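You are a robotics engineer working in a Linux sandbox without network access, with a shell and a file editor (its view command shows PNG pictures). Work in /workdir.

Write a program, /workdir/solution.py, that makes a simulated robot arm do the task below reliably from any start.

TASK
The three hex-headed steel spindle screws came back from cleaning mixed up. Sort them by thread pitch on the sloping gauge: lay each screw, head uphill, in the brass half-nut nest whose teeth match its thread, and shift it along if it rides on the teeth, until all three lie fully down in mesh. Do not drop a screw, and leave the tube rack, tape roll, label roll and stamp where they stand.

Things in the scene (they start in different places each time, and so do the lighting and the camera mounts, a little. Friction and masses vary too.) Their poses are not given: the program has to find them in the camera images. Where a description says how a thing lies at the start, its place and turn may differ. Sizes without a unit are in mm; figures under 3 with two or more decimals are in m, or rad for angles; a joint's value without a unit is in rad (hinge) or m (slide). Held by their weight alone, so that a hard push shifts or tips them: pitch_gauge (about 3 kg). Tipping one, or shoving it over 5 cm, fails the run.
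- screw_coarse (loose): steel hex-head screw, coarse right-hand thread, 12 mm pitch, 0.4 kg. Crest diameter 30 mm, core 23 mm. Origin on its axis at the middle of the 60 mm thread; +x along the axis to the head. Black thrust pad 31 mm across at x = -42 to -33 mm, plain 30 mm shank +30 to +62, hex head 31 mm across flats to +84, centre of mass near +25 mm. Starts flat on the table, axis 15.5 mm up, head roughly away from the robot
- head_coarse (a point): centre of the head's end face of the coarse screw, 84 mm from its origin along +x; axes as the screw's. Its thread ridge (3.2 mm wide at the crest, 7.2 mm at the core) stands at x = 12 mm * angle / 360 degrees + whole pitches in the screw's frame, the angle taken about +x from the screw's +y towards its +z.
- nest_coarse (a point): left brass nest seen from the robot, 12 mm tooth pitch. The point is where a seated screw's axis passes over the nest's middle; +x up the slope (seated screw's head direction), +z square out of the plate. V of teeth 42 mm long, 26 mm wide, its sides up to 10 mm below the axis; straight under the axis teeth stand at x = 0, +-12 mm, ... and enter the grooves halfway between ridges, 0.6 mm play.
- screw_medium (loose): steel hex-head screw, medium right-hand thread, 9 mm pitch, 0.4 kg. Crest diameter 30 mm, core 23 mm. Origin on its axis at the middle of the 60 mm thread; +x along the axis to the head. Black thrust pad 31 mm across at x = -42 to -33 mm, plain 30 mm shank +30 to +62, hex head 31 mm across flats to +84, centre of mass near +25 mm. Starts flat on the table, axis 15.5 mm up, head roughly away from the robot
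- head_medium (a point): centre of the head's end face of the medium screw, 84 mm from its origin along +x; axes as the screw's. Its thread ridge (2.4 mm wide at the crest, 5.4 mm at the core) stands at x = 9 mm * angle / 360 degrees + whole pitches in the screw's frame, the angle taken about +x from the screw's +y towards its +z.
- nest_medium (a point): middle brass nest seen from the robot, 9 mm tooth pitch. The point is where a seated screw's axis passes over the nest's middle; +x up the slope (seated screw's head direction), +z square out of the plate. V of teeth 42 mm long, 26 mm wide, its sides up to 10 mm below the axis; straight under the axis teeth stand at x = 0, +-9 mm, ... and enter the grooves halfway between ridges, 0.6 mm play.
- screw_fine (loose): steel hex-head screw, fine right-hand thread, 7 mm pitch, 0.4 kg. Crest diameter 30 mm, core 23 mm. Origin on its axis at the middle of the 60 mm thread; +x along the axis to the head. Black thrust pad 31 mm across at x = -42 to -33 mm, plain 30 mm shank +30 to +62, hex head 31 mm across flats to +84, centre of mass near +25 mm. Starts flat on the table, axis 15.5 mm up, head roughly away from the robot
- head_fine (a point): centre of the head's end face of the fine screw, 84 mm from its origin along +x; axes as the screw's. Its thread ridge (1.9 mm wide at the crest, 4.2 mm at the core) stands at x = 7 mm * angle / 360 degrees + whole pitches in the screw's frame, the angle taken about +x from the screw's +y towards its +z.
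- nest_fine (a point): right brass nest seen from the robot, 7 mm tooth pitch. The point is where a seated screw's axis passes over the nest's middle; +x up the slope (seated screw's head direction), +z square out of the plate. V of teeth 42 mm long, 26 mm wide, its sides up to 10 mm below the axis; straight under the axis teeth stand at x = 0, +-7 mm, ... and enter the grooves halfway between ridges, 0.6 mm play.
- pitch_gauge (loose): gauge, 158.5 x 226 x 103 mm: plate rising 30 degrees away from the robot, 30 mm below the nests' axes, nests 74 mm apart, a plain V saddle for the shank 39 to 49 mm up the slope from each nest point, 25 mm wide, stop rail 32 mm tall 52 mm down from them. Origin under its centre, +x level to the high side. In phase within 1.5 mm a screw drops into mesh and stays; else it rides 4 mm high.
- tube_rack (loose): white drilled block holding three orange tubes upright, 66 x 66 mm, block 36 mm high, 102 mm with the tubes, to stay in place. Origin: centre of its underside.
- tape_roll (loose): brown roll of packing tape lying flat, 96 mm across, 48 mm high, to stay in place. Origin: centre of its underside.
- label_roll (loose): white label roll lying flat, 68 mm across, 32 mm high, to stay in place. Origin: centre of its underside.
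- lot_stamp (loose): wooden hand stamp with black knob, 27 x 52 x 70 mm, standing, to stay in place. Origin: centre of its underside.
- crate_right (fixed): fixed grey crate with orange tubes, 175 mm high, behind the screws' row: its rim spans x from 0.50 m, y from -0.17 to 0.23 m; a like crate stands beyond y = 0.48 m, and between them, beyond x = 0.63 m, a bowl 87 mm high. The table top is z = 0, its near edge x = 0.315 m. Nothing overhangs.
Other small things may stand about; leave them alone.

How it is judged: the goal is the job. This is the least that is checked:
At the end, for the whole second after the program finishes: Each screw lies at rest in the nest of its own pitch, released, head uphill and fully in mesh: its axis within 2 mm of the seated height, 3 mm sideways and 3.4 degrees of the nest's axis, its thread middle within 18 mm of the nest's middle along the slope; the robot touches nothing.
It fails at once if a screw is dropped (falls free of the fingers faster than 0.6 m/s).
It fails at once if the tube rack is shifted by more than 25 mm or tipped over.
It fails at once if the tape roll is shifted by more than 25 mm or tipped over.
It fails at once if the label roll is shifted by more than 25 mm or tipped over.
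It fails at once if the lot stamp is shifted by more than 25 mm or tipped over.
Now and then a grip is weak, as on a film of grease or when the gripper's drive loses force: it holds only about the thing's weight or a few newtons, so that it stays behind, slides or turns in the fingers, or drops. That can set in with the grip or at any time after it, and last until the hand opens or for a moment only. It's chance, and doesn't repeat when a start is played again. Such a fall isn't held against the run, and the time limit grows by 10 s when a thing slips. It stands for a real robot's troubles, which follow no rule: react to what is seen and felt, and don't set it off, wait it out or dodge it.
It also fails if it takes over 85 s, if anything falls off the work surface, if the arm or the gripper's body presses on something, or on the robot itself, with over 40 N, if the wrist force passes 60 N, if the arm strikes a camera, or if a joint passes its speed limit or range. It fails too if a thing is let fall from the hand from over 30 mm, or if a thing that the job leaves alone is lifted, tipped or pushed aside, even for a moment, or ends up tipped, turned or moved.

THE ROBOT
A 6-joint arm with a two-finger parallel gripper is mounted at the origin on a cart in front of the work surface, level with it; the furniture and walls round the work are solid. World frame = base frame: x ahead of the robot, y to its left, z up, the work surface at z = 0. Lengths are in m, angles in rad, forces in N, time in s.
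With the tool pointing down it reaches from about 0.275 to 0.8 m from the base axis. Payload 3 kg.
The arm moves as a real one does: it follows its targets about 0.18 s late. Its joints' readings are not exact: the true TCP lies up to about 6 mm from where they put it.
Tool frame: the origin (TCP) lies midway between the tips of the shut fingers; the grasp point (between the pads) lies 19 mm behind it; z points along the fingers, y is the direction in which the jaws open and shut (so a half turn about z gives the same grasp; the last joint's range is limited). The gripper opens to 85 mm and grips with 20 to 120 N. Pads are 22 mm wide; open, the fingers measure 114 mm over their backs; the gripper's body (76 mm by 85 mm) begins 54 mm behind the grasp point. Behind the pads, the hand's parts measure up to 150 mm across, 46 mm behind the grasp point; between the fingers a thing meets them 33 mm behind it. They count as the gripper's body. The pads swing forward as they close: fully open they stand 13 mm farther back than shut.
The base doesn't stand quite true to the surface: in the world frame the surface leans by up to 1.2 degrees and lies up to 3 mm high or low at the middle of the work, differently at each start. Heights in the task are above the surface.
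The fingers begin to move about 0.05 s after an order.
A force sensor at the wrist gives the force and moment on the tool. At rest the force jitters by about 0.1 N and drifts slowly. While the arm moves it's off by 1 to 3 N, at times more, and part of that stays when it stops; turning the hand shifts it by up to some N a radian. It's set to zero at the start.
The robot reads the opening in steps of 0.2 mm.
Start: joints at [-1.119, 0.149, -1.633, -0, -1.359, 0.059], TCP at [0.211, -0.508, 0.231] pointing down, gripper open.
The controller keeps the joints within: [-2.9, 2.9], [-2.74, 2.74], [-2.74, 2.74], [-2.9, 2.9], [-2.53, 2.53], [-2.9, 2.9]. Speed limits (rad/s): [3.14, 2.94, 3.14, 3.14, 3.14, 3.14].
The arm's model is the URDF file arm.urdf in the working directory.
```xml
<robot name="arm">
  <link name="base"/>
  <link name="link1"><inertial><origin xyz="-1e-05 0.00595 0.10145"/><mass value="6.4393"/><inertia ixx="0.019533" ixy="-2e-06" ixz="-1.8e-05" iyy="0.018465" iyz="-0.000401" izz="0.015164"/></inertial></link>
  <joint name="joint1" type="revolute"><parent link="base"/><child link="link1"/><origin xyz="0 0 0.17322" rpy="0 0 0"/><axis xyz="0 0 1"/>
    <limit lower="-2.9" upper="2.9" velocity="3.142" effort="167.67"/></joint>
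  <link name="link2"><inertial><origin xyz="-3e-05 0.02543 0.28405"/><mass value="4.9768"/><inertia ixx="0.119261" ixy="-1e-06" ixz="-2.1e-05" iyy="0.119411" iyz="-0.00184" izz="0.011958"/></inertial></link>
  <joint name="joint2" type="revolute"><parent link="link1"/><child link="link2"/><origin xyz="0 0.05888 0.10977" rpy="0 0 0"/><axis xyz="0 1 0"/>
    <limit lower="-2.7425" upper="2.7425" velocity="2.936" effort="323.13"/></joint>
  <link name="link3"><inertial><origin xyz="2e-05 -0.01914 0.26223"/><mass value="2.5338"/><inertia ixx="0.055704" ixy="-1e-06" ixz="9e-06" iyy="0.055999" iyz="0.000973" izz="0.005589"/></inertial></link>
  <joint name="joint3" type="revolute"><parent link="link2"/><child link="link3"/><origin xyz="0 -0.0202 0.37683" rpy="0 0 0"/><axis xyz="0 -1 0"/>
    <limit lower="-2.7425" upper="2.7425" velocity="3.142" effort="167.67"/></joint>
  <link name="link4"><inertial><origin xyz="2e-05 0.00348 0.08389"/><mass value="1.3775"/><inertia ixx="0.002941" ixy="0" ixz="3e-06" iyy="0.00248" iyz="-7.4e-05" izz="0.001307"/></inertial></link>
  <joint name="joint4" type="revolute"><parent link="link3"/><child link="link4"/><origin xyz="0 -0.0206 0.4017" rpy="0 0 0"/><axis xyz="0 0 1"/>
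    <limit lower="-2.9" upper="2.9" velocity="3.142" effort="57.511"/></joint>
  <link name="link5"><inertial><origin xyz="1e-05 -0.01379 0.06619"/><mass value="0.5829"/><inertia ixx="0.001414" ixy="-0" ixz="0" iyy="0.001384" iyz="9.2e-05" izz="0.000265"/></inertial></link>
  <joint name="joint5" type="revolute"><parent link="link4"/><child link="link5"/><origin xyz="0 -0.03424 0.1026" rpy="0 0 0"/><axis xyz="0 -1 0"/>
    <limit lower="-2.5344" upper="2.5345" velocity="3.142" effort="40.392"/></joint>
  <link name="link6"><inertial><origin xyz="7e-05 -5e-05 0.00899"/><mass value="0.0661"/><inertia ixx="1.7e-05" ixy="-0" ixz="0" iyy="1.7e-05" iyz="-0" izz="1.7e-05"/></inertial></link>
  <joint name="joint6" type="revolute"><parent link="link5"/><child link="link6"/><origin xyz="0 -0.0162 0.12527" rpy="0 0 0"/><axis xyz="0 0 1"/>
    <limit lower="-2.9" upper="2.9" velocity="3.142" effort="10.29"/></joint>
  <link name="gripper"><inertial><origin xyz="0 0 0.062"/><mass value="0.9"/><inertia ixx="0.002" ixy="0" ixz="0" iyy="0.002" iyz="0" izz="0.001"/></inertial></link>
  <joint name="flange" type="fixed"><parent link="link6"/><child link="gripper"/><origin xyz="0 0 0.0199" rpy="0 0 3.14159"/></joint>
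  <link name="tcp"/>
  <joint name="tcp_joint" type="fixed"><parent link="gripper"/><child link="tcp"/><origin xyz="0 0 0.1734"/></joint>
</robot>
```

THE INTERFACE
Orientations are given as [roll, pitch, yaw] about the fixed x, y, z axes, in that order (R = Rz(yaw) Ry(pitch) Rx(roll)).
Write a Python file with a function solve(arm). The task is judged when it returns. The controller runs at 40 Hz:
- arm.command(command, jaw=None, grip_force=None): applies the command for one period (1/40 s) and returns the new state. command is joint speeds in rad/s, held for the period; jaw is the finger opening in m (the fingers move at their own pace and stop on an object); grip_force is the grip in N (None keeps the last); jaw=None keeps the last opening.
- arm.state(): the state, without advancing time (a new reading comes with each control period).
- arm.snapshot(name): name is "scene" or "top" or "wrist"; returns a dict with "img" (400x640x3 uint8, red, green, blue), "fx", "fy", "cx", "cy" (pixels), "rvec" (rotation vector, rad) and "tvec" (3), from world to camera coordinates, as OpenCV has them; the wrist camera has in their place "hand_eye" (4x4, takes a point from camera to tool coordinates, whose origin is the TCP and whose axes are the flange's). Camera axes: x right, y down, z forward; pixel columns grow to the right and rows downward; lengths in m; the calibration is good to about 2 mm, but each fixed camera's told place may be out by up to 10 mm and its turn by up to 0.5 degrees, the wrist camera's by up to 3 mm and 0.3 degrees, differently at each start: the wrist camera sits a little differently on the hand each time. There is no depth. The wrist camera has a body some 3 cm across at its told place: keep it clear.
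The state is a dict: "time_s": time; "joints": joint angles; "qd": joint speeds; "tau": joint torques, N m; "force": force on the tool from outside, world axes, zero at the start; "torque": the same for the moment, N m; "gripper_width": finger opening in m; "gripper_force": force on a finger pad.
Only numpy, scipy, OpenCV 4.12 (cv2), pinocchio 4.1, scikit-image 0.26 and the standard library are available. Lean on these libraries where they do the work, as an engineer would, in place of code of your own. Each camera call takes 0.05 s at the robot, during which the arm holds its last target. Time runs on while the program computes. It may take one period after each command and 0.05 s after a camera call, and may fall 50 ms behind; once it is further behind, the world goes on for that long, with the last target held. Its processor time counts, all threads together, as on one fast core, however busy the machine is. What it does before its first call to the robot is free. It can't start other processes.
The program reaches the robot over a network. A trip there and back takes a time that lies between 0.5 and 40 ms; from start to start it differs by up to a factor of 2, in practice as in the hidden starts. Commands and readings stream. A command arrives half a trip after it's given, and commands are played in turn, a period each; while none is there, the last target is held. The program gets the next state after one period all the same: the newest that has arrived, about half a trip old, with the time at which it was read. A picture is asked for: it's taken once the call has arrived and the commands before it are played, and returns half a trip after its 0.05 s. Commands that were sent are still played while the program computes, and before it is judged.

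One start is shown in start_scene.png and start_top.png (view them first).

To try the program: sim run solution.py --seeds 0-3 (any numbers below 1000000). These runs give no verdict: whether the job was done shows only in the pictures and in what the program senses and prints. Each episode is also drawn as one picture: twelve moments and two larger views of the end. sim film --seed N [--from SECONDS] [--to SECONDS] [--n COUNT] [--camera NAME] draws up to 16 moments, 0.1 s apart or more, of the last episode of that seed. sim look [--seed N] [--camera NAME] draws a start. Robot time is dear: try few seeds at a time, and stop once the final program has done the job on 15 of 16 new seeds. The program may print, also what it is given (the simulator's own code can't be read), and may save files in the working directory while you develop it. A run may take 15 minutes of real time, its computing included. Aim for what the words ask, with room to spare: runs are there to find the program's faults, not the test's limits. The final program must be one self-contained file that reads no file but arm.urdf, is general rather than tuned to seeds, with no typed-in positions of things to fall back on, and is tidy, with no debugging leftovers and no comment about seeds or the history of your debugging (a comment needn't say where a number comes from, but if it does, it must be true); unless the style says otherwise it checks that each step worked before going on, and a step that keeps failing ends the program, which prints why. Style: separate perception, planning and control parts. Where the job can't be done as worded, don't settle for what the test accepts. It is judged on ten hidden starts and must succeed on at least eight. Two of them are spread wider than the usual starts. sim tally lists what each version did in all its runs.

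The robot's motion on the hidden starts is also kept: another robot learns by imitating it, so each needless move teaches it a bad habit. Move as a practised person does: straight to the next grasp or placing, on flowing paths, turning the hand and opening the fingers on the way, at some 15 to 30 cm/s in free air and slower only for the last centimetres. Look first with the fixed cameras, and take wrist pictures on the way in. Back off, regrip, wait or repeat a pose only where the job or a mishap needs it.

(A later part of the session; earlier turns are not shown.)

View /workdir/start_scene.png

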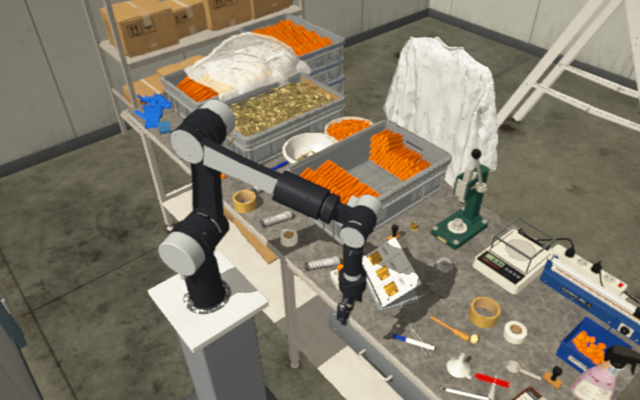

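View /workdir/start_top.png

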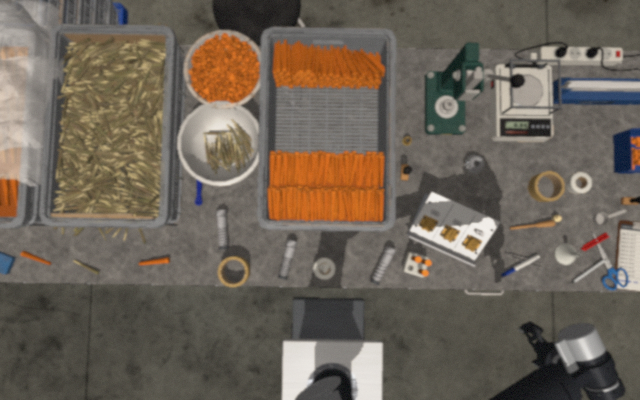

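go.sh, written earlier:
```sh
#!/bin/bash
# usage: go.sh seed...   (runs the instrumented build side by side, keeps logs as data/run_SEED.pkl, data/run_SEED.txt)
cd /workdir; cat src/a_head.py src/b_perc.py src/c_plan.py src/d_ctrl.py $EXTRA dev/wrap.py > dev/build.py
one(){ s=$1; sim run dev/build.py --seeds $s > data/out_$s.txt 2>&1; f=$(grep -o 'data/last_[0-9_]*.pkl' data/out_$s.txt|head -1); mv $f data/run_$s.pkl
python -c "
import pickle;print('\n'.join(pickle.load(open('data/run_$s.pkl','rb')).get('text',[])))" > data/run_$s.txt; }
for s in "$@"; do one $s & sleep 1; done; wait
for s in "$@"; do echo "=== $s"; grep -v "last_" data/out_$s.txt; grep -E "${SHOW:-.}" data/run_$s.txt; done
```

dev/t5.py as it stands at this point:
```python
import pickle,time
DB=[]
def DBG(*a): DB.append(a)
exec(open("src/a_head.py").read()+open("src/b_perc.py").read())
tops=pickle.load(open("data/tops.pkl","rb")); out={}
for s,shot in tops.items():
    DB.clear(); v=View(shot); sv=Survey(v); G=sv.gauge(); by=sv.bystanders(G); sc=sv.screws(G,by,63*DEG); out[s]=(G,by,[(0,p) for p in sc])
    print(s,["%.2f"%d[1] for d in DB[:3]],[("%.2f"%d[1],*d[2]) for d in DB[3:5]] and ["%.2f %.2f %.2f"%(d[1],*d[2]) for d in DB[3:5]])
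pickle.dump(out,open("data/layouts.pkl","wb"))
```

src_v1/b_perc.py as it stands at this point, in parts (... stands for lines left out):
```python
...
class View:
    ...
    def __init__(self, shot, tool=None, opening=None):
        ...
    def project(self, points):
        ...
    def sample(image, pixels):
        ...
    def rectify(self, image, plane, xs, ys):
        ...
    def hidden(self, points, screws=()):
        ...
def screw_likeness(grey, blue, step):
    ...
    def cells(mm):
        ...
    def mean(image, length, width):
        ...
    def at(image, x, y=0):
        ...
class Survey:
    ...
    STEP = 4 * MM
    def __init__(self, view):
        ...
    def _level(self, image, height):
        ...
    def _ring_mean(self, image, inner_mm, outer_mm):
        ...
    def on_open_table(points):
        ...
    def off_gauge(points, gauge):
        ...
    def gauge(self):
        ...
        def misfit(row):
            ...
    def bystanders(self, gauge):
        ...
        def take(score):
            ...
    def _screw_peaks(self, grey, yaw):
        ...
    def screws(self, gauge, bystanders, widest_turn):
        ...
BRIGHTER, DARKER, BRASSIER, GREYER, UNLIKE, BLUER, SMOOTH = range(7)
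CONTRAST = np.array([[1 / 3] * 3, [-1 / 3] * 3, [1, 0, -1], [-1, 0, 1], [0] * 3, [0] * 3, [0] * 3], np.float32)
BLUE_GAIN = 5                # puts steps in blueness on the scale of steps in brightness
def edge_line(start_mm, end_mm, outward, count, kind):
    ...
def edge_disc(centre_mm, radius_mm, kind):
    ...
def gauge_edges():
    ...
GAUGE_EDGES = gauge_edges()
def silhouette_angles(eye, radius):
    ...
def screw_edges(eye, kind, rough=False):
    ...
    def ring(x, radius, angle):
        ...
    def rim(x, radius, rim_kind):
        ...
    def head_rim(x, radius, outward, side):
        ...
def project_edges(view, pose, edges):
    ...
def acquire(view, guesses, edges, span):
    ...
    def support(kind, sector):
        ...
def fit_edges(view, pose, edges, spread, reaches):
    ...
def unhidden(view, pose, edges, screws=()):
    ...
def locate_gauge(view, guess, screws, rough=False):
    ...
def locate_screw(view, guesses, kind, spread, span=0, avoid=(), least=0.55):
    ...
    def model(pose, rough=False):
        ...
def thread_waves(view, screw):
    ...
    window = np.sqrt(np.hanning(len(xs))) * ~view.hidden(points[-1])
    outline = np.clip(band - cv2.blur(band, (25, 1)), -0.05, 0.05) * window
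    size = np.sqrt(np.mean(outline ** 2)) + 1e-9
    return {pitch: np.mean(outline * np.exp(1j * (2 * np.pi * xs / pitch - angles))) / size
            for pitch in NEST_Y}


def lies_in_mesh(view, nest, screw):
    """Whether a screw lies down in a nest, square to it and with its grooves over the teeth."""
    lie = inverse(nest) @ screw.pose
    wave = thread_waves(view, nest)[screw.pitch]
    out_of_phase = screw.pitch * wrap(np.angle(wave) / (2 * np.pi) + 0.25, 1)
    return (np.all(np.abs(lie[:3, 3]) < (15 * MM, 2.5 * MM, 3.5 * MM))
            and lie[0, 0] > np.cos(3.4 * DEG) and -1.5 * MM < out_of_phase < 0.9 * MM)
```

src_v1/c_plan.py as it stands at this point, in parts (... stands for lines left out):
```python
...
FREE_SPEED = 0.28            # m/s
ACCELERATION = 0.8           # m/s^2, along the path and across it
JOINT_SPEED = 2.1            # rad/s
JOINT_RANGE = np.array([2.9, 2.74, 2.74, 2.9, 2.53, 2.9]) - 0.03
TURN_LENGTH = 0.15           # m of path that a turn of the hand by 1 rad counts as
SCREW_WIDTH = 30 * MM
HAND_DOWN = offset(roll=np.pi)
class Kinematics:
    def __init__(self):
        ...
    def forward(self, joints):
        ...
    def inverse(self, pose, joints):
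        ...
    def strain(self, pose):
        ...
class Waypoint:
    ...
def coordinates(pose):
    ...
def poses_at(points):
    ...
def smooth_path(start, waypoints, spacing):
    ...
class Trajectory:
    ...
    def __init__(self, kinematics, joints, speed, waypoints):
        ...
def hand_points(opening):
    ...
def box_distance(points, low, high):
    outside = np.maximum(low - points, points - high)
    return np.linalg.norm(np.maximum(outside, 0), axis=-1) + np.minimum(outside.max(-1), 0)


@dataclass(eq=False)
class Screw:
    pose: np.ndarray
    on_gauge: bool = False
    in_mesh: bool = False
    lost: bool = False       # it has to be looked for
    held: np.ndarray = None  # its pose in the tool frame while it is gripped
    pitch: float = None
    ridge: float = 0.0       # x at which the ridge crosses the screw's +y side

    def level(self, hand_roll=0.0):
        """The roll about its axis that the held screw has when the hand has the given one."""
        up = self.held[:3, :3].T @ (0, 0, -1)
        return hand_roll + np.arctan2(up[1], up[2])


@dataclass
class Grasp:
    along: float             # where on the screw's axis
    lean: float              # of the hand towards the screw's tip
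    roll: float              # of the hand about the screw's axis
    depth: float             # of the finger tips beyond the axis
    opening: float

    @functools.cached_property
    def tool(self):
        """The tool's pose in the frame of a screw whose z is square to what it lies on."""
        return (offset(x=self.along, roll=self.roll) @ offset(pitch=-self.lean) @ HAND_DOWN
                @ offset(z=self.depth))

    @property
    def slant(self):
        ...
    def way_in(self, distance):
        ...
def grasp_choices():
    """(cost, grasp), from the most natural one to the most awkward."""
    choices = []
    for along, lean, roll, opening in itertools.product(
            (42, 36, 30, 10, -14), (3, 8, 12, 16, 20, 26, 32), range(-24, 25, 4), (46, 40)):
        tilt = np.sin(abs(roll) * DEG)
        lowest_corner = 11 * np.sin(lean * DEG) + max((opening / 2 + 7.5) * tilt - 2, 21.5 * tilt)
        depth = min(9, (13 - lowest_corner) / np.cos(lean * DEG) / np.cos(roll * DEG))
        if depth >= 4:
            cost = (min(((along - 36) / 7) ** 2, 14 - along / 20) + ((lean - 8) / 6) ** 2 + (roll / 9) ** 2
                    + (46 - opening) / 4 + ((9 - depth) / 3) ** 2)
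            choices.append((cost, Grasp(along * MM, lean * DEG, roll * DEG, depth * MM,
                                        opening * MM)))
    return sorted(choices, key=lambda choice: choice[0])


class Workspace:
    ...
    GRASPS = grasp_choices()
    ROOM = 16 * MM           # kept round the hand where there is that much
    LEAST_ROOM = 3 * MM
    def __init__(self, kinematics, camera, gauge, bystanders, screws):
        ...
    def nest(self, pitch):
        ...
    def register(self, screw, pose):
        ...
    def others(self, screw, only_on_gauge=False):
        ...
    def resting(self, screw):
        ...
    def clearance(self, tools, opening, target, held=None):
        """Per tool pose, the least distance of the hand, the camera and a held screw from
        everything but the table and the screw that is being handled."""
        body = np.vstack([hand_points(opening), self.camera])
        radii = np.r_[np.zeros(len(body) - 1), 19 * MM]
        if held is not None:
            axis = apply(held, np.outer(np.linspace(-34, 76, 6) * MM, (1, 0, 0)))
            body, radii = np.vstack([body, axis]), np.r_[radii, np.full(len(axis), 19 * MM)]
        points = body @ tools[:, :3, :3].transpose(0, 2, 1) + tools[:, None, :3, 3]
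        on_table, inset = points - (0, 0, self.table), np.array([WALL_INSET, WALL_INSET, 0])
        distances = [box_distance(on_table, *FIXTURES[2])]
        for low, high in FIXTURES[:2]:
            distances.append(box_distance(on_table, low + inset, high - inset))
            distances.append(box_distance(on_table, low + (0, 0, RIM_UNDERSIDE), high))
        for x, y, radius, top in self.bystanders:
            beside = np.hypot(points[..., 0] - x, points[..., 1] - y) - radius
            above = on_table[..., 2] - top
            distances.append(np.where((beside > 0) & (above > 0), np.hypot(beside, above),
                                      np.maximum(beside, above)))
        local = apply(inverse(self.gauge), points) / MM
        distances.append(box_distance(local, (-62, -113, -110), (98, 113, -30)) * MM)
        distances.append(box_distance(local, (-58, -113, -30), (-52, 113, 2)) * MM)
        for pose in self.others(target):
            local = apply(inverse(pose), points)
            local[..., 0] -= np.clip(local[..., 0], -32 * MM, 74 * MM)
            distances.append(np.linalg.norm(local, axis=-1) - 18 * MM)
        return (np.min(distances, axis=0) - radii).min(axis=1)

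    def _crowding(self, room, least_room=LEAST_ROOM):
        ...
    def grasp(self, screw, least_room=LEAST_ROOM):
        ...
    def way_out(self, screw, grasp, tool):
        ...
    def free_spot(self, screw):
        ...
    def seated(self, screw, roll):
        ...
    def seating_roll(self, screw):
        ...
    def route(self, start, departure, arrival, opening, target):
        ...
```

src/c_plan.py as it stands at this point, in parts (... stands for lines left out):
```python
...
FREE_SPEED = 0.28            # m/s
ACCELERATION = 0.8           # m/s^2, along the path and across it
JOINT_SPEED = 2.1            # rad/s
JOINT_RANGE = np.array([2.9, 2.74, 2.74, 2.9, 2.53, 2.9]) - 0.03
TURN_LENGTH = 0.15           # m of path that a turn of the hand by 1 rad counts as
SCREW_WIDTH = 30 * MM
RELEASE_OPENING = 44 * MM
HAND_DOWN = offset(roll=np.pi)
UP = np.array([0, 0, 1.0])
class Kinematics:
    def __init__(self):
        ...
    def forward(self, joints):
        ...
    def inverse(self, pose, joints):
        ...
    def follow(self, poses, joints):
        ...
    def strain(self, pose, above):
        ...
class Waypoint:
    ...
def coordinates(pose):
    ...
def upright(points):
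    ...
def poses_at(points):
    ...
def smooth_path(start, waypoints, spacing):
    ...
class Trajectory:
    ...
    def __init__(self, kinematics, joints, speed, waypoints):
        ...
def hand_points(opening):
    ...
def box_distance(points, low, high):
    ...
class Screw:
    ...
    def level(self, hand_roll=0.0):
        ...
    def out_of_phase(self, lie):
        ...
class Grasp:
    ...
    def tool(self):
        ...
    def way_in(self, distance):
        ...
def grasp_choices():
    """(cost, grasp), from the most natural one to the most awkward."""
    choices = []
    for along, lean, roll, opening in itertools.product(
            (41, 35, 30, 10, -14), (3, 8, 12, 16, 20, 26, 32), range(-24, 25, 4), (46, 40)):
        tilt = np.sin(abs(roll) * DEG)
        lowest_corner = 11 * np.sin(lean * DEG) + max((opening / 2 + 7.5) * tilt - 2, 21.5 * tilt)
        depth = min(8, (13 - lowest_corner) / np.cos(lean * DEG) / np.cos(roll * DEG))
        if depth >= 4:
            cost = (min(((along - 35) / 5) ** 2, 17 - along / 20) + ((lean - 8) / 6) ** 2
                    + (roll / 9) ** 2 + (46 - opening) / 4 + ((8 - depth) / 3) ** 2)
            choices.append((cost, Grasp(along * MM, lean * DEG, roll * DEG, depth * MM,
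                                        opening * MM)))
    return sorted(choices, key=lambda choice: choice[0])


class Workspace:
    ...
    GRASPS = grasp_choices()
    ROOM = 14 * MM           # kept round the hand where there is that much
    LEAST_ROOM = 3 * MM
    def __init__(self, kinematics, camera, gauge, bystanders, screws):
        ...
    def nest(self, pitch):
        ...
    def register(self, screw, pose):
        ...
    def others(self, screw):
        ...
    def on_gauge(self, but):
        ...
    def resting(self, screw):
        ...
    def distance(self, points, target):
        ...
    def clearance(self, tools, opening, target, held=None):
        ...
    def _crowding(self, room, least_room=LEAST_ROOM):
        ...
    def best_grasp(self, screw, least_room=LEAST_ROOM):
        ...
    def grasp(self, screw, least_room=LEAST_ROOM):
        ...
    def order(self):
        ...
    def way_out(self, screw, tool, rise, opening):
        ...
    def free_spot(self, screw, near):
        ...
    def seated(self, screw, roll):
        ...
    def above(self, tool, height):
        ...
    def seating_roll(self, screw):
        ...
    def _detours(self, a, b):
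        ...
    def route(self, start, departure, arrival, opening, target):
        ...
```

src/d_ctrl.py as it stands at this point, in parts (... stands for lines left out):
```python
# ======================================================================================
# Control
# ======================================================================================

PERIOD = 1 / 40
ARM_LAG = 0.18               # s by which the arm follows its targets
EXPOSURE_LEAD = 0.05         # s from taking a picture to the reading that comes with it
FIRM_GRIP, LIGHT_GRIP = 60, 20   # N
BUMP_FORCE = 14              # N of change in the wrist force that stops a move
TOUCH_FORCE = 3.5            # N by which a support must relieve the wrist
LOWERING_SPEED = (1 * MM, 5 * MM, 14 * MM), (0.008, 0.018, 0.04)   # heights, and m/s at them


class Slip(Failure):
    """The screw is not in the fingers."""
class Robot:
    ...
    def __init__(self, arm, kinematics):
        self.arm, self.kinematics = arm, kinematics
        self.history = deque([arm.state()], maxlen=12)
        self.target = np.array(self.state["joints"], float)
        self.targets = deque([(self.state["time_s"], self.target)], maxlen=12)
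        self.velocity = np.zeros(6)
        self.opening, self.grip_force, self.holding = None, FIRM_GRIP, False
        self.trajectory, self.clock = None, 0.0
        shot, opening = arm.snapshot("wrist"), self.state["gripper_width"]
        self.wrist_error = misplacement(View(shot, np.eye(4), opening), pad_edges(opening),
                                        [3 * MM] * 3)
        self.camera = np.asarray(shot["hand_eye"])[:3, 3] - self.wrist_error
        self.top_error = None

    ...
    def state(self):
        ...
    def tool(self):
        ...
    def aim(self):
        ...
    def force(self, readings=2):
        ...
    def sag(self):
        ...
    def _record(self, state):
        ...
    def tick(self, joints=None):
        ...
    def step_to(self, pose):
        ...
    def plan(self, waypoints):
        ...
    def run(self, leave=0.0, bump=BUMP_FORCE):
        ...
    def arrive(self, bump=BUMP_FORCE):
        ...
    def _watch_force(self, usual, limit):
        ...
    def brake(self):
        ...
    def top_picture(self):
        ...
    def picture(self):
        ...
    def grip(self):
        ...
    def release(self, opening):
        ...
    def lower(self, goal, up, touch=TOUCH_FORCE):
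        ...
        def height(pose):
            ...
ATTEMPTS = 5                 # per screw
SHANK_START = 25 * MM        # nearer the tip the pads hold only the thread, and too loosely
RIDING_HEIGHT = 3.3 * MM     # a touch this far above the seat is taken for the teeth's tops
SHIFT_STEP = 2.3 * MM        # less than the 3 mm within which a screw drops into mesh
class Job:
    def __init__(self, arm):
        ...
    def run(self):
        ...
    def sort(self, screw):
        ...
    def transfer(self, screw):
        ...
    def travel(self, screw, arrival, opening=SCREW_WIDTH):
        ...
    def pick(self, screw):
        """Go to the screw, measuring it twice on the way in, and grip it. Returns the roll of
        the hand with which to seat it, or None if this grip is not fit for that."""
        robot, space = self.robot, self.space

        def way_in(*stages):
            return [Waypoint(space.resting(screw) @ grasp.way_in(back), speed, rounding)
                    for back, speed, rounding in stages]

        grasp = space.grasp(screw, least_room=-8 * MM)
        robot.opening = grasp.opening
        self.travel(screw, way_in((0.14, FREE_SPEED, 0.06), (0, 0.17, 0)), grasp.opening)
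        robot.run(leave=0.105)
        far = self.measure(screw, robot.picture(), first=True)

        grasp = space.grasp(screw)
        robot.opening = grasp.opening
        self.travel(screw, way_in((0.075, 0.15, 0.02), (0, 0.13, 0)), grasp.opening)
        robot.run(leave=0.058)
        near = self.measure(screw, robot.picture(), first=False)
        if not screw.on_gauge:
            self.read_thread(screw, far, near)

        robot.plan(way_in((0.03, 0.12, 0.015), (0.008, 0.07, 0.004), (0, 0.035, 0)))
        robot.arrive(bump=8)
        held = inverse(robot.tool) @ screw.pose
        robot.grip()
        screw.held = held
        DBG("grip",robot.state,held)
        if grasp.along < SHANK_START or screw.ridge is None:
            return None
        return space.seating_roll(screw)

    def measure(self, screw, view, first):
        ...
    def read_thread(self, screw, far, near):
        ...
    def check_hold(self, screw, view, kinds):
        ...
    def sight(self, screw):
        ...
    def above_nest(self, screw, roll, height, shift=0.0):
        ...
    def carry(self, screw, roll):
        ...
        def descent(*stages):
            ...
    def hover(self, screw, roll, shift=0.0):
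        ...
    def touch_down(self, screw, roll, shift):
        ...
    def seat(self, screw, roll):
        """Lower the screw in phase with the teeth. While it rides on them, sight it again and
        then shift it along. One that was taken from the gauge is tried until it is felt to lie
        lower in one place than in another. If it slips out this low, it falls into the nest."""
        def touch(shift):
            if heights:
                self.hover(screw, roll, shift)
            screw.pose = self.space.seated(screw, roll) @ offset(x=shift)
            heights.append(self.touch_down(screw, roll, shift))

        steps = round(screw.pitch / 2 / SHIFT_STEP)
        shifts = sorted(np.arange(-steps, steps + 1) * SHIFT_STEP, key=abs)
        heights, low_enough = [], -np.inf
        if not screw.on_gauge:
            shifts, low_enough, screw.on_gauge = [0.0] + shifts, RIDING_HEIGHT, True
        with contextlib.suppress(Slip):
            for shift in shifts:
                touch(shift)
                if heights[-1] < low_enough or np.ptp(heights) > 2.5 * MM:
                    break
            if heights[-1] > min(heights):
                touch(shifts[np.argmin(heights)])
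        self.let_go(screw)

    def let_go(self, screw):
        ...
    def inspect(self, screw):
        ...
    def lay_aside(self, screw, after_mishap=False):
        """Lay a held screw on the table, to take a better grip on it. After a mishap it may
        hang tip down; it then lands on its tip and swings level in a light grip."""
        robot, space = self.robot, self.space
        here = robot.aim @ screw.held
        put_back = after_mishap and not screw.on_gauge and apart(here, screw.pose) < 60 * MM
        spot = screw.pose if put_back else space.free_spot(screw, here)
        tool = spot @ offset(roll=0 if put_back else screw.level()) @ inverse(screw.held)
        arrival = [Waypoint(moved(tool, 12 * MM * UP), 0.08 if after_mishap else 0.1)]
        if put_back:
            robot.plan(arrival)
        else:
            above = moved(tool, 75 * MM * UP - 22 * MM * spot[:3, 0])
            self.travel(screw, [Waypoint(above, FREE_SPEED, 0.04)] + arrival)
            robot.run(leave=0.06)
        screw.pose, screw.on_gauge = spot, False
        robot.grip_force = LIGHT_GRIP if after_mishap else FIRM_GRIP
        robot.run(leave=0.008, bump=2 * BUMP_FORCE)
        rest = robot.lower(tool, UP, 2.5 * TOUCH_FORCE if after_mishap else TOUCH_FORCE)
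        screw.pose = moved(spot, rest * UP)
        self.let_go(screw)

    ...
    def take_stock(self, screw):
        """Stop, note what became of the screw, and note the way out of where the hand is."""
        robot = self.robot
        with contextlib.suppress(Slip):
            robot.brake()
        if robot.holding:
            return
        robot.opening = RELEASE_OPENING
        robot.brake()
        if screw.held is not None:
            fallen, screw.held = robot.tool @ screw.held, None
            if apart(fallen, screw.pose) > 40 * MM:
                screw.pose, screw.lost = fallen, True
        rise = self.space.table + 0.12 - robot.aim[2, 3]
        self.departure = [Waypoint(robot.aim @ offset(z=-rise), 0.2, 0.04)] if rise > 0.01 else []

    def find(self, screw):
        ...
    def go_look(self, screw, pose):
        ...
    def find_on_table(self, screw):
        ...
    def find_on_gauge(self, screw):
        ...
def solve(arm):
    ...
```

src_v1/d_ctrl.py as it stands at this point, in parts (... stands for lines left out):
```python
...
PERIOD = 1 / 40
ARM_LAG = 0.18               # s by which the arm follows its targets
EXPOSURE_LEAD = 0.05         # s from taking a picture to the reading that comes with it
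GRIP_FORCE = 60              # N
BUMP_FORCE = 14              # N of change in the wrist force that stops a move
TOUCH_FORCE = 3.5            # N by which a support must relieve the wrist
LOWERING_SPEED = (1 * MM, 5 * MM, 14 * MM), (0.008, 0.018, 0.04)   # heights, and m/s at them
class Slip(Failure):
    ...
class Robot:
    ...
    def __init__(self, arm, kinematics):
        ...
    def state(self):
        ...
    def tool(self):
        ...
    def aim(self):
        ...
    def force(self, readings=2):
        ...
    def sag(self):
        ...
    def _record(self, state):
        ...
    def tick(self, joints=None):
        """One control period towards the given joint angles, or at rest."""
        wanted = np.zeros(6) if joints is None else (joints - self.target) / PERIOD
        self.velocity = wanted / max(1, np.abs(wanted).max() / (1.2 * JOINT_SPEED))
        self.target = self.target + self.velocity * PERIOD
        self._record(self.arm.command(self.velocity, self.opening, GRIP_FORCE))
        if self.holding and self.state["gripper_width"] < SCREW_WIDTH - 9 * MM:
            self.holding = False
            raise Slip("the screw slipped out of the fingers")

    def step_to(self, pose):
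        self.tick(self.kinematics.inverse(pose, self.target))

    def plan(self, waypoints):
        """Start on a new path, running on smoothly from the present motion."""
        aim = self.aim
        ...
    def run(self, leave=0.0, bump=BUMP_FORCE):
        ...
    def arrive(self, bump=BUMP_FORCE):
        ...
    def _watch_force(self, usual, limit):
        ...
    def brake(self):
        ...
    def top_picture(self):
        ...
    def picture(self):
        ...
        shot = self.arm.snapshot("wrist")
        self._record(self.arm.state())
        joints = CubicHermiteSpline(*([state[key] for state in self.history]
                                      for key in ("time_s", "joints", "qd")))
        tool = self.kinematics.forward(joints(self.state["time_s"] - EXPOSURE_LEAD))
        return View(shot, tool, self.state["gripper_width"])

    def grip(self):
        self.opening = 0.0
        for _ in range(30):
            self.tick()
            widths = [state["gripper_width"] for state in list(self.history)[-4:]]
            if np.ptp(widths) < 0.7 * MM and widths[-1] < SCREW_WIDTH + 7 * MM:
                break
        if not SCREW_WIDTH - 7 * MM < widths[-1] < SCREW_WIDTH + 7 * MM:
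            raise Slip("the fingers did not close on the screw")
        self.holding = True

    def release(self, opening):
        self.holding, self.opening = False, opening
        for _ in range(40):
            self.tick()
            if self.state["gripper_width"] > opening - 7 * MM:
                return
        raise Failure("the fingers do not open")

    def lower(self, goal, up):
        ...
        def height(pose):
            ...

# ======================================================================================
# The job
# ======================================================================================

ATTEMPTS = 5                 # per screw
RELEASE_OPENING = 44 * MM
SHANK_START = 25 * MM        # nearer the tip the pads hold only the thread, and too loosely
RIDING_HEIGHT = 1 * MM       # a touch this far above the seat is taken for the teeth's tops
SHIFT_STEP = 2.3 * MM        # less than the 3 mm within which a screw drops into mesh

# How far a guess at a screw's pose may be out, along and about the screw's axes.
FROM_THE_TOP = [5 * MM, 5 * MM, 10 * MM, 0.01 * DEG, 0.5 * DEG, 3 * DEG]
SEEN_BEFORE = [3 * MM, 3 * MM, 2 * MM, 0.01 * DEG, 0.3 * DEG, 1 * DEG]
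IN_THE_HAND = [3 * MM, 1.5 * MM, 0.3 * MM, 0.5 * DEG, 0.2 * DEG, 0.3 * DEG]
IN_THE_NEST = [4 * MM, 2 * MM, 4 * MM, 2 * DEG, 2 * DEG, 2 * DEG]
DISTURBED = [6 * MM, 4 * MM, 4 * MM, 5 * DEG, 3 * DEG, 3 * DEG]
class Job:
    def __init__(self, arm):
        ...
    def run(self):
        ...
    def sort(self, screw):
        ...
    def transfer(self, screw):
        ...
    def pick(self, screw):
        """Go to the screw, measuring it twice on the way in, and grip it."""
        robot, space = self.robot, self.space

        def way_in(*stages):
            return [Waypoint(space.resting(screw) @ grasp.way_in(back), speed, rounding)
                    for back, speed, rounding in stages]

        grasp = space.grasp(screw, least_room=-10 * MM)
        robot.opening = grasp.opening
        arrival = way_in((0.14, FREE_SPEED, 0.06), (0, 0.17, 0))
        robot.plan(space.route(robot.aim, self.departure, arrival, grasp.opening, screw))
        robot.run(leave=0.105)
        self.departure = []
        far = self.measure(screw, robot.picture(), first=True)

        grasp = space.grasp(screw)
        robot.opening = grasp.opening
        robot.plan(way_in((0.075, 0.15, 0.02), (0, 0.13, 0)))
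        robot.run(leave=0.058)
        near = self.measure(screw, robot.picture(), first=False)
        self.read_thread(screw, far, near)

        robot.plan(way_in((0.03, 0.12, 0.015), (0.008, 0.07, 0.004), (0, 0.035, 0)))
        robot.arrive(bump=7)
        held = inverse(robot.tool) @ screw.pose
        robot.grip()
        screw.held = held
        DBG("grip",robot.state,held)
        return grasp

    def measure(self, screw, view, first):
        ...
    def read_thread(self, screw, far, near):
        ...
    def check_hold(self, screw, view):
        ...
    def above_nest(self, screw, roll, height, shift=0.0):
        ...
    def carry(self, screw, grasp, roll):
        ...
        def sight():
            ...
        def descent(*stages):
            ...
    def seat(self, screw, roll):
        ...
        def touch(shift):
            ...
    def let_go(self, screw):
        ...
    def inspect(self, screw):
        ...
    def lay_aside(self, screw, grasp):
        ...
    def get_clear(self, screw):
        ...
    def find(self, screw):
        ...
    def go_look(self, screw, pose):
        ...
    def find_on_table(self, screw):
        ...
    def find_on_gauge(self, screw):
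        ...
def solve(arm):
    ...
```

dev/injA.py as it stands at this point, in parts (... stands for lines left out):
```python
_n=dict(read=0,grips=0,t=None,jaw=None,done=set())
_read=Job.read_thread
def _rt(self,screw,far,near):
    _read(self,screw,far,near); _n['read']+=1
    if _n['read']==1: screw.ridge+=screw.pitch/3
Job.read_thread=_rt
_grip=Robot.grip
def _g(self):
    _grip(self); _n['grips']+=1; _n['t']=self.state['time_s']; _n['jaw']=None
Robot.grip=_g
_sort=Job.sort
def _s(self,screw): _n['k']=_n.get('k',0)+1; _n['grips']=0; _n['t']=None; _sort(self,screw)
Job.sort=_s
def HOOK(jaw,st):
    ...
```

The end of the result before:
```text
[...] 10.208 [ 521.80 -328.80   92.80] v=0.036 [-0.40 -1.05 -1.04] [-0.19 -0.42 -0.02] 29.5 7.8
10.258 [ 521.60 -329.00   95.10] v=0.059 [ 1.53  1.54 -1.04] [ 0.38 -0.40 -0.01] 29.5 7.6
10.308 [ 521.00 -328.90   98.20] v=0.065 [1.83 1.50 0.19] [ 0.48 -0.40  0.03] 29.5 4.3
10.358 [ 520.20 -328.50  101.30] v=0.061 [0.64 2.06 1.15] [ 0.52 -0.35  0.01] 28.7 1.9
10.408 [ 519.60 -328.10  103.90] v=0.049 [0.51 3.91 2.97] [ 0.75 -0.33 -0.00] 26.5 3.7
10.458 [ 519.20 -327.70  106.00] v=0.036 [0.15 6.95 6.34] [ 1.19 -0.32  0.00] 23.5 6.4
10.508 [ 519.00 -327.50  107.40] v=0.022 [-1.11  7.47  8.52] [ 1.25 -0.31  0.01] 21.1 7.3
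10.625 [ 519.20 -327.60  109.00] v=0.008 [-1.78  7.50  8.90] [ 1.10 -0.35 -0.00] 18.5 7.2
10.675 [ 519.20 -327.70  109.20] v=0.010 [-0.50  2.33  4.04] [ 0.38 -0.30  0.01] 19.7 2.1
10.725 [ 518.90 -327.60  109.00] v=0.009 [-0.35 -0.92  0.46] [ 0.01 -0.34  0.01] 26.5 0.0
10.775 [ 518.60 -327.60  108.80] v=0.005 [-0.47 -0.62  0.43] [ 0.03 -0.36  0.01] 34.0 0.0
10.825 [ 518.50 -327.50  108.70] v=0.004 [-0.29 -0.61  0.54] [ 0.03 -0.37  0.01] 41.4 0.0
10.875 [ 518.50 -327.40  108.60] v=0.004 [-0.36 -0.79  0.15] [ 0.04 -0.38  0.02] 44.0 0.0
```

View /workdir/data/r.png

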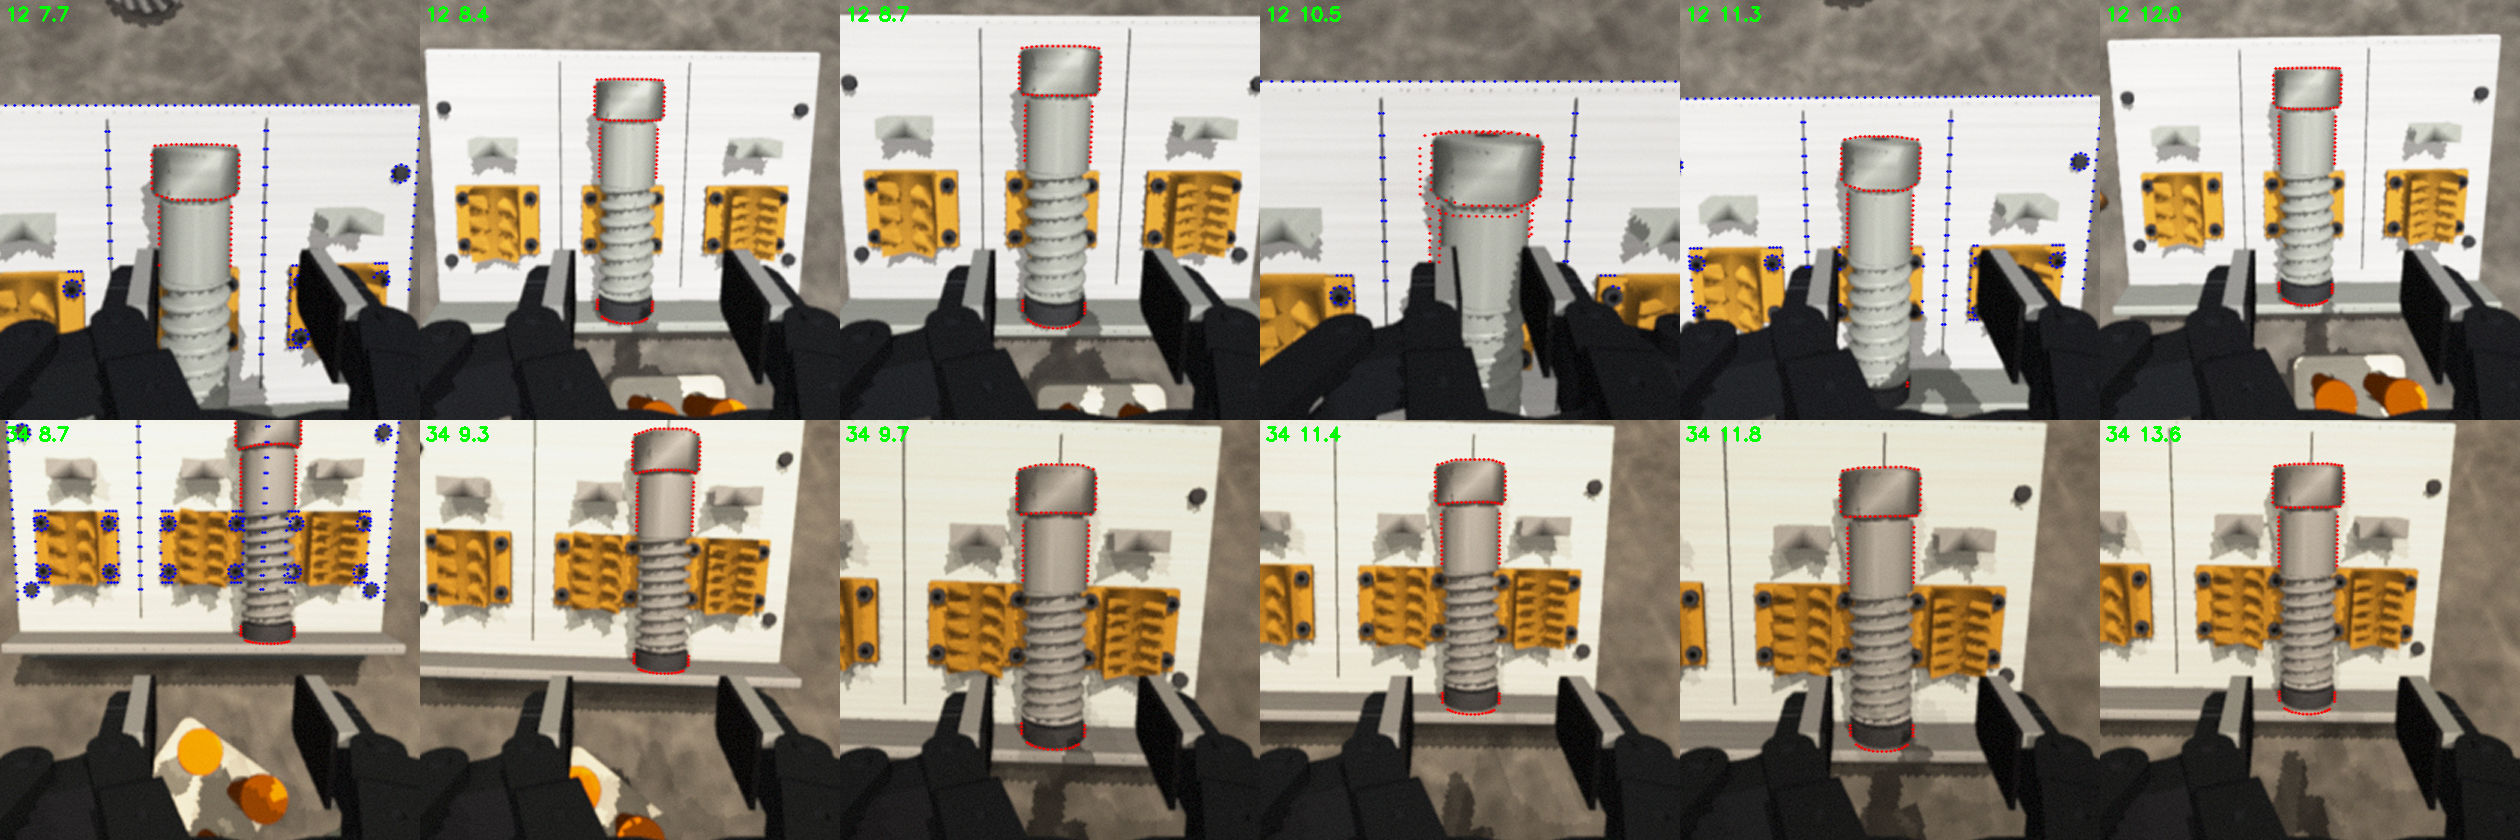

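```bash
cd /workdir; python - <<'E'
exec(open('dev/ed.py').read())
s=open('src/b_perc.py').read()
s=between(s,"def lies_in_mesh",None,'''def lies_in_mesh(view, nest, screw):
    """Whether a screw lies square in a nest with its grooves over the teeth, going by where its
    head is or else by where its ridges are seen. At rest it leans downhill against the teeth."""
    lie = inverse(nest) @ screw.pose
    wave = thread_waves(view, nest)[screw.pitch]
    ridges_out = screw.pitch * wrap(np.angle(wave) / (2 * np.pi) + 0.25, 1)
    DBG("check",lie,screw,wave,ridges_out,screw.out_of_phase(lie))
    square = np.all(np.abs(lie[:3, 3]) < (9 * MM, 2.5 * MM, 2.5 * MM)) and lie[0, 0] > np.cos(3 * DEG)
    return square and (-1.4 * MM < screw.out_of_phase(lie) < 0.8 * MM
                       or abs(wave) > 0.2 and -1.6 * MM < ridges_out < 0)


''')
open('src/b_perc.py','w').write(s)

s=open('src/c_plan.py').read()
s=sub(s,'''        for pose in self.others(target):
''','''        if target.on_gauge and target.held is None:
            beside = apply(inverse(self.gauge), middle(target.pose))[1]
            distances += [box_distance(local - (0, y / MM, 0), (-21, -13, -30), (49, 13, -8)) * MM
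                          for y in NEST_Y.values() if abs(y - beside) > 8 * MM]
        for pose in self.others(target):
''')
s=sub(s,"(41, 35, 30, 10, -14)","(35, 41, 30, 10, -14, 76)")
s=between(s,"        if depth >= 4:\n","    return sorted(choices",'''        grasp = Grasp(along * MM, lean * DEG, roll * DEG, depth * MM, opening * MM)
        if depth >= 4 and (along < 62 or opening > 42):
            place = ((along - 35) / 5) ** 2 if grasp.on_shank else 16 + abs(along - 25) / 20
            choices.append((place + ((lean - 8) / 6) ** 2 + (roll / 9) ** 2 + (46 - opening) / 4
                            + ((8 - depth) / 3) ** 2, grasp))
''')
s=sub(s,'''    @functools.cached_property
    def tool(self):''','''    @property
    def on_shank(self):
        """Only a grip on the shank is firm and true enough to seat the screw with."""
        return 25 * MM < self.along < 50 * MM

    @functools.cached_property
    def tool(self):''')
open('src/c_plan.py','w').write(s)

s=open('src/d_ctrl.py').read()
s=sub(s,"FIRM_GRIP, LIGHT_GRIP = 60, 20   # N\n","LIGHT_GRIP, FIRM_GRIP, HARD_GRIP = 20, 60, 100   # N\n")
s=sub(s,"SHANK_START = 25 * MM        # nearer the tip the pads hold only the thread, and too loosely\n","")
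s=sub(s,"if grasp.along < SHANK_START or screw.ridge is None:","if not grasp.on_shank or screw.ridge is None:")
s=sub(s,"        robot.grip()\n","        robot.grip(FIRM_GRIP if grasp.on_shank else HARD_GRIP)\n")
s=sub(s,'''        self.opening, self.grip_force, self.holding = None, FIRM_GRIP, False
''','''        self.opening, self.grip_force, self.holding = None, FIRM_GRIP, False
        self.least_width, self.least_force = 0.0, 0.0    # of a sound grip
''')
s=between(s,'''        if self.holding and self.state["gripper_width"] <''',"    def step_to",'''        if self.holding:
            self._watch_grip()

    def _watch_grip(self):
        if self.state["gripper_width"] < self.least_width:
            self.holding = False
            raise Slip("the screw slipped out of the fingers")
        if max(self.history[i]["gripper_force"] for i in (-2, -1)) < self.least_force:
            self.least_force = 0.0
            raise Failure("the grip went weak")

''')
s=between(s,"    def grip(self","    def release",'''    def grip(self, force):
        self.opening, self.grip_force = 0.0, force
        for _ in range(30):
            self.tick()
            widths = [state["gripper_width"] for state in list(self.history)[-4:]]
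            if np.ptp(widths) < 0.7 * MM and widths[-1] < SCREW_WIDTH + 7 * MM:
                break
        if not SCREW_WIDTH - 7 * MM < widths[-1] < SCREW_WIDTH + 7 * MM:
            raise Slip("the fingers did not close on the screw")
        self.least_width = min(widths[-1], SCREW_WIDTH - 2 * MM) - 3 * MM
        self.least_force, self.holding = force / 3, True

''')
s=sub(s,'''        heights, low_enough = [], -np.inf
''','''        heights, low_enough, self.robot.least_force = [], -np.inf, 0.0
''')
s=sub(s,'''        here = robot.aim @ screw.held
''','''        here = robot.aim @ screw.held
        if after_mishap:
            robot.least_force = 0.0
''')
s=sub(s,'''        with contextlib.suppress(Slip):
            robot.brake()
''','''        with contextlib.suppress(Failure):
            robot.brake()
''')
open('src/d_ctrl.py','w').write(s)
E
sed -i 's/def _g(self):/def _g(self,f):/; s/_grip(self); _n/_grip(self,f); _n/' dev/injA.py
cat >> dev/injA.py <<'E'
Robot._wg=Robot._watch_grip
def _wg(self):
    self.least_force=0   # as with grease: the pad force gives no warning
    self._wg()
Robot._watch_grip=_wg
E
export SHOW="survey|grip|seat|check|held|spot|found|lower|grasp"; EXTRA=dev/injA.py dev/go.sh 12; EXTRA=dev/injB.py dev/go.sh 34
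```

```text
=== 12
seed 12: ran (47.86 s, 0.34 s of it while the program computed)
  peaks (forces smoothed over 0.04 s; joint_speed as a share of its limit): {'wrist_N': 36.63, 'joint_speed': 0.42}
  printed:
    7.7 s: the screw was not in mesh when the hand let go.
    13.5 s: the screw of 9 mm pitch lies in mesh.
    21.2 s: the screw has turned in the fingers.
    30.9 s: the screw of 12 mm pitch lies in mesh.
    46.0 s: the screw of 7 mm pitch lies in mesh.
seed 12 drawn, picture: /workdir/pics/film_23_12.png
1 run
  0.00  2.05 survey [ 537.1  345.6   15.5 |  -0.0   0.0 -16.8] [ 381.0  -84.1   15.5 |   0.0  -0.0 -16.8] [ 488.8  265.6   15.5 |  -0.0  -0.0   1.6] G[ 500.6 -313.4   70.0 |   0.0 -30.0 -35.4]
  0.00  2.07 grasp  x=35 lean=8 roll=0 d=8.0 w=46 room=13.1 cost=0.1
  0.00  2.08 grasp  x=35 lean=8 roll=4 d=8.0 w=46 room=15.4 cost=0.2
  0.00  2.23 grasp  x=30 lean=26 roll=-12 d=4.2 w=40 room=9.1 cost=18.1
  0.00  2.24 grasp  x=35 lean=8 roll=4 d=8.0 w=46 room=15.4 cost=0.2
  2.30  2.58 grasp  x=35 lean=8 roll=0 d=8.0 w=46 room=17.0 cost=0.0
  3.95  2.74 grip   w=27.7 f=59 F=[ 0.  -0.3 -1.5] [ -34.2    0.5  -11.3 | 180.0  -8.0   0.0]
  4.38  2.93 held   [ -34.5    0.2  -11.5 | 179.9  -8.0   0.1]
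  5.57  3.06 held   [ -34.8    0.3  -11.7 | 179.9  -7.9   0.0]
  6.18  3.27 held   [ -35.0    0.3  -11.9 | 179.8  -7.8  -0.0]
  6.95  3.33 lower  3.017 0.401 13.296
  6.95  3.33 seat   h=3.0 at [   2.7   -0.3    2.3 |  -4.2   0.0   0.1] wanted [   3.6    0.0    0.0 |  -4.2   0.0   0.0]
  7.65  3.46 check  [  -3.1    0.5    1.0 |  -4.3   0.0  -0.5] p=9 ridge=3.00 wave=0.23 e=-1.76 ends=2.27
  7.89  3.49 grasp  x=35 lean=3 roll=0 d=8.0 w=46 room=25.1 cost=0.7
  8.34  3.67 grasp  x=35 lean=3 roll=0 d=8.0 w=46 room=25.3 cost=0.7
  9.94  3.81 grip   w=27.5 f=60 F=[-6.5  3.5  5.7] [ -34.4    0.2   -8.0 | 175.8  -3.0  -0.0]
 10.62  3.99 held   [ -34.3   -0.3   -7.9 | 175.7  -3.0   0.0]
 11.36  4.08 lower  5.609 0.486 13.853
 11.36  4.08 seat   h=5.6 at [   3.7    0.5    4.5 |  -4.2  -0.0  -0.2] wanted [   3.6   -0.0    0.0 |  -4.3   0.0   0.0]
 11.93  4.18 held   [ -34.4   -0.3   -7.9 | 175.7  -3.1   0.1]
 12.77  4.26 lower  2.428 -0.544 4.582
 12.77  4.26 seat   h=2.4 at [  -0.6   -0.4    1.8 |  -4.3   0.2  -0.1] wanted [   3.6    0.0   -0.0 |  -4.3   0.0   0.0]
 13.47  4.39 check  [  -3.3    0.8    0.7 |  -4.5   0.0  -0.7] p=9 ridge=3.00 wave=0.40 e=-1.17 ends=2.02
 13.47  4.41 grasp  x=35 lean=8 roll=0 d=8.0 w=46 room=13.1 cost=0.1
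 16.26  4.72 grasp  x=35 lean=8 roll=0 d=8.0 w=46 room=13.1 cost=0.1
 17.89  4.88 grip   w=27.7 f=60 F=[-0.4 -0.5 -0.4] [ -34.2    0.4  -10.9 | 179.9  -8.0  -0.1]
 18.32  5.16 held   [ -34.8    0.5  -11.3 | 179.9  -7.9   0.0]
 21.42  5.69 spot   [ 0.385 -0.16 ] 25.000 5.717
 23.87  5.91 lower  4.653 -0.652 29.955
 24.02  5.93 grasp  x=35 lean=8 roll=0 d=8.0 w=46 room=24.8 cost=0.0
 25.09  6.15 grasp  x=35 lean=8 roll=0 d=8.0 w=46 room=30.6 cost=0.0
 26.69  6.31 grip   w=27.7 f=59 F=[ 0.4 -0.6 -0.5] [ -34.2    0.0  -11.0 | -180.0  -8.0   0.0]
 27.12  6.51 held   [ -34.4    0.2  -11.1 | 179.9  -7.9   0.1]
 28.28  6.63 held   [ -34.6    0.3  -11.3 | 179.9  -7.9  -0.0]
 29.02  6.74 held   [ -34.7    0.4  -11.4 | 179.9  -7.8  -0.1]
 30.16  6.85 lower  -0.011 0.511 9.580
 30.16  6.85 seat   h=-0.0 at [  -1.7   -0.2   -0.4 |  11.9  -0.1  -0.0] wanted [  -2.6   -0.0   -0.0 |  11.9   0.0   0.0]
 30.86  6.98 check  [  -3.3   -0.4   -0.1 |  11.8   0.0   0.2] p=12 ridge=0.00 wave=0.41 e=-0.55 ends=-0.70
 30.86  7.16 grasp  x=-14 lean=8 roll=0 d=8.0 w=46 room=13.9 cost=18.0
 33.18  7.57 grasp  x=-14 lean=8 roll=0 d=8.0 w=46 room=13.4 cost=18.0
 34.90  7.72 grip   w=25.7 f=98 F=[-1.  -1.1  3.7] [  14.0    0.3   -4.5 | 179.9  -8.0  -0.1]
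 34.90  7.79 spot   [0.485 0.3  ] -25.000 1.375
 37.08  7.97 lower  3.485 0.364 12.553
 37.23  7.99 grasp  x=35 lean=12 roll=0 d=8.0 w=46 room=16.3 cost=0.4
 38.20  8.16 grasp  x=35 lean=12 roll=0 d=8.0 w=46 room=15.9 cost=0.4
 39.83  8.29 grip   w=27.7 f=59 F=[-0.4 -0.4  0.1] [ -34.0    0.1  -13.5 | 180.0 -12.0  -0.0]
 40.30  8.69 held   [ -34.8    0.4  -13.9 | 179.9 -12.0   0.1]
 43.26  8.90 held   [ -34.8    0.4  -14.0 | 179.9 -11.9   0.1]
 43.95  8.98 held   [ -34.7    0.3  -14.2 | 179.8 -11.8  -0.0]
 45.26  9.10 lower  -1.698 0.693 13.330
 45.26  9.10 seat   h=-1.7 at [  -1.0   -0.2   -2.0 |   3.8  -0.1   0.0] wanted [  -1.7    0.0    0.0 |   3.8   0.0   0.0]
 45.96  9.20 check  [  -2.2    0.3    0.0 |   4.0   0.1  -0.2] p=7 ridge=0.00 wave=0.36 e=-1.04 ends=-0.52
=== 34
seed 34: ran (47.03 s, 0.86 s of it while the program computed)
  peaks (forces smoothed over 0.04 s; joint_speed as a share of its limit): {'wrist_N': 14.0, 'joint_speed': 0.64}
  printed:
    7.5 s: INJECTED loss on the gauge.
    21.6 s: the screw of 7 mm pitch lies in mesh.
    30.9 s: INJECTED loss on the table.
    35.0 s: the wrist camera did not find the screw.
    38.5 s: the wrist camera did not find the screw.
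    42.0 s: the wrist camera did not find the screw.
    45.6 s: the wrist camera did not find the screw.
    Stopped: 5 tries with one screw failed, the last because the wrist camera did not find the screw.
seed 34 drawn, picture: /workdir/pics/film_24_34.png
1 run
  0.00  2.41 survey [ 438.3  418.5   15.5 |  -0.0  -0.0  12.8] [ 373.1 -164.2   15.5 |   0.0   0.0  28.7] [ 475.0  251.4   15.5 |  -0.0   0.0  10.2] G[ 483.4 -325.3   70.0 |   0.0 -30.0 -21.5]
  0.00  2.42 grasp  x=35 lean=8 roll=4 d=8.0 w=46 room=17.3 cost=0.2
  0.00  2.43 grasp  x=35 lean=8 roll=0 d=8.0 w=46 room=37.5 cost=0.0
  0.00  2.51 grasp  x=-14 lean=8 roll=0 d=8.0 w=46 room=13.1 cost=18.1
  0.00  2.52 grasp  x=35 lean=8 roll=0 d=8.0 w=46 room=37.5 cost=0.0
  2.23  2.74 grasp  x=35 lean=8 roll=0 d=8.0 w=46 room=38.8 cost=0.0
  3.88  2.90 grip   w=27.7 f=59 F=[ 0.9  0.2 -1.3] [ -34.0    0.3  -11.2 | 180.0  -8.0   0.0]
  4.31  3.14 held   [ -34.5    0.1  -11.5 | 180.0  -7.9  -0.0]
  5.58  3.27 held   [ -34.6    0.3  -11.5 | 180.0  -7.9  -0.1]
  6.22  3.45 held   [ -34.6    0.2  -11.5 | 180.0  -8.0  -0.0]
  7.31  3.57 lower  0.569 0.102 4.459
  7.31  3.57 seat   h=0.6 at [  -3.4   32.7   -6.0 |  -0.0  -0.0  -0.1] wanted [  -3.8   34.0   -6.0 |  -0.0   0.0   0.0]
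  8.68  4.10 found  [ 0.46594242 -0.35729287  0.05607788] -21.476 True
  8.68  4.34 grasp  x=76 lean=12 roll=0 d=8.0 w=46 room=7.1 cost=25.6
  9.45  4.72 grasp  x=76 lean=12 roll=0 d=8.0 w=46 room=7.6 cost=24.7
 11.15  4.87 grip   w=31.0 f=98 F=[-5.4  2.2  6.8] [ -74.3   -0.1  -22.1 | 179.9 -12.0   0.0]
 11.15  4.99 spot   [ 0.365 -0.18 ] 25.000 8.951
 14.40  5.40 lower  0.363 -0.075 3.771
 14.53  5.42 grasp  x=35 lean=8 roll=0 d=8.0 w=46 room=23.9 cost=0.0
 15.70  5.62 grasp  x=35 lean=8 roll=0 d=8.0 w=46 room=24.7 cost=0.0
 17.32  5.78 grip   w=27.5 f=59 F=[ 0.7  0.2 -0.6] [ -34.0    0.2  -11.1 | 180.0  -8.0   0.0]
 17.75  6.02 held   [ -34.3   -0.1  -11.3 | -180.0  -8.0  -0.0]
 19.04  6.12 held   [ -34.2    0.2  -11.1 | -179.9  -8.0  -0.1]
 19.70  6.23 held   [ -34.2    0.1  -11.0 | -179.9  -8.1  -0.1]
 20.82  6.34 lower  0.268 0.164 12.787
 20.82  6.34 seat   h=0.3 at [  -0.6   -0.3   -0.0 |   0.1  -0.1   0.0] wanted [  -1.7    0.0    0.0 |   0.1   0.0   0.0]
 21.52  6.48 check  [  -2.4    0.0    0.2 |   0.4   0.0  -0.1] p=7 ridge=0.00 wave=0.34 e=-1.15 ends=-0.63
 21.52  6.50 grasp  x=35 lean=8 roll=4 d=8.0 w=46 room=15.4 cost=0.2
 24.66  6.83 grasp  x=35 lean=8 roll=4 d=8.0 w=46 room=20.6 cost=0.2
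 26.27  7.00 grip   w=27.7 f=59 F=[0.6 0.4 0.2] [ -34.7    0.2  -11.1 | 176.0  -8.0  -0.0]
 30.77  7.48 lower  -0.938 -0.240 13.909
 33.24  8.15 found  [ 0.41427539 -0.10938392  0.0116433 ] -80.501 False
 33.24  8.17 grasp  x=35 lean=8 roll=4 d=8.0 w=46 room=16.7 cost=0.2
 34.54  8.38 grasp  x=35 lean=8 roll=4 d=8.0 w=46 room=17.7 cost=0.2
 36.80  8.91 found  [ 0.41402928 -0.10985995  0.01164335] -80.503 False
 36.80  8.92 grasp  x=35 lean=8 roll=4 d=8.0 w=46 room=17.0 cost=0.2
 38.02  9.12 grasp  x=35 lean=8 roll=4 d=8.0 w=46 room=18.6 cost=0.2
 40.27  9.94 found  [ 0.41456475 -0.10945258  0.01164334] -80.719 False
 40.27  9.96 grasp  x=35 lean=8 roll=4 d=8.0 w=46 room=16.5 cost=0.2
 41.58 10.13 grasp  x=35 lean=8 roll=4 d=8.0 w=46 room=17.6 cost=0.2
 43.83 10.77 found  [ 0.41460113 -0.1100868   0.0116435 ] -80.385 False
 43.83 10.78 grasp  x=35 lean=8 roll=4 d=8.0 w=46 room=16.4 cost=0.2
 45.08 10.93 grasp  x=35 lean=8 roll=4 d=8.0 w=46 room=17.6 cost=0.2
```

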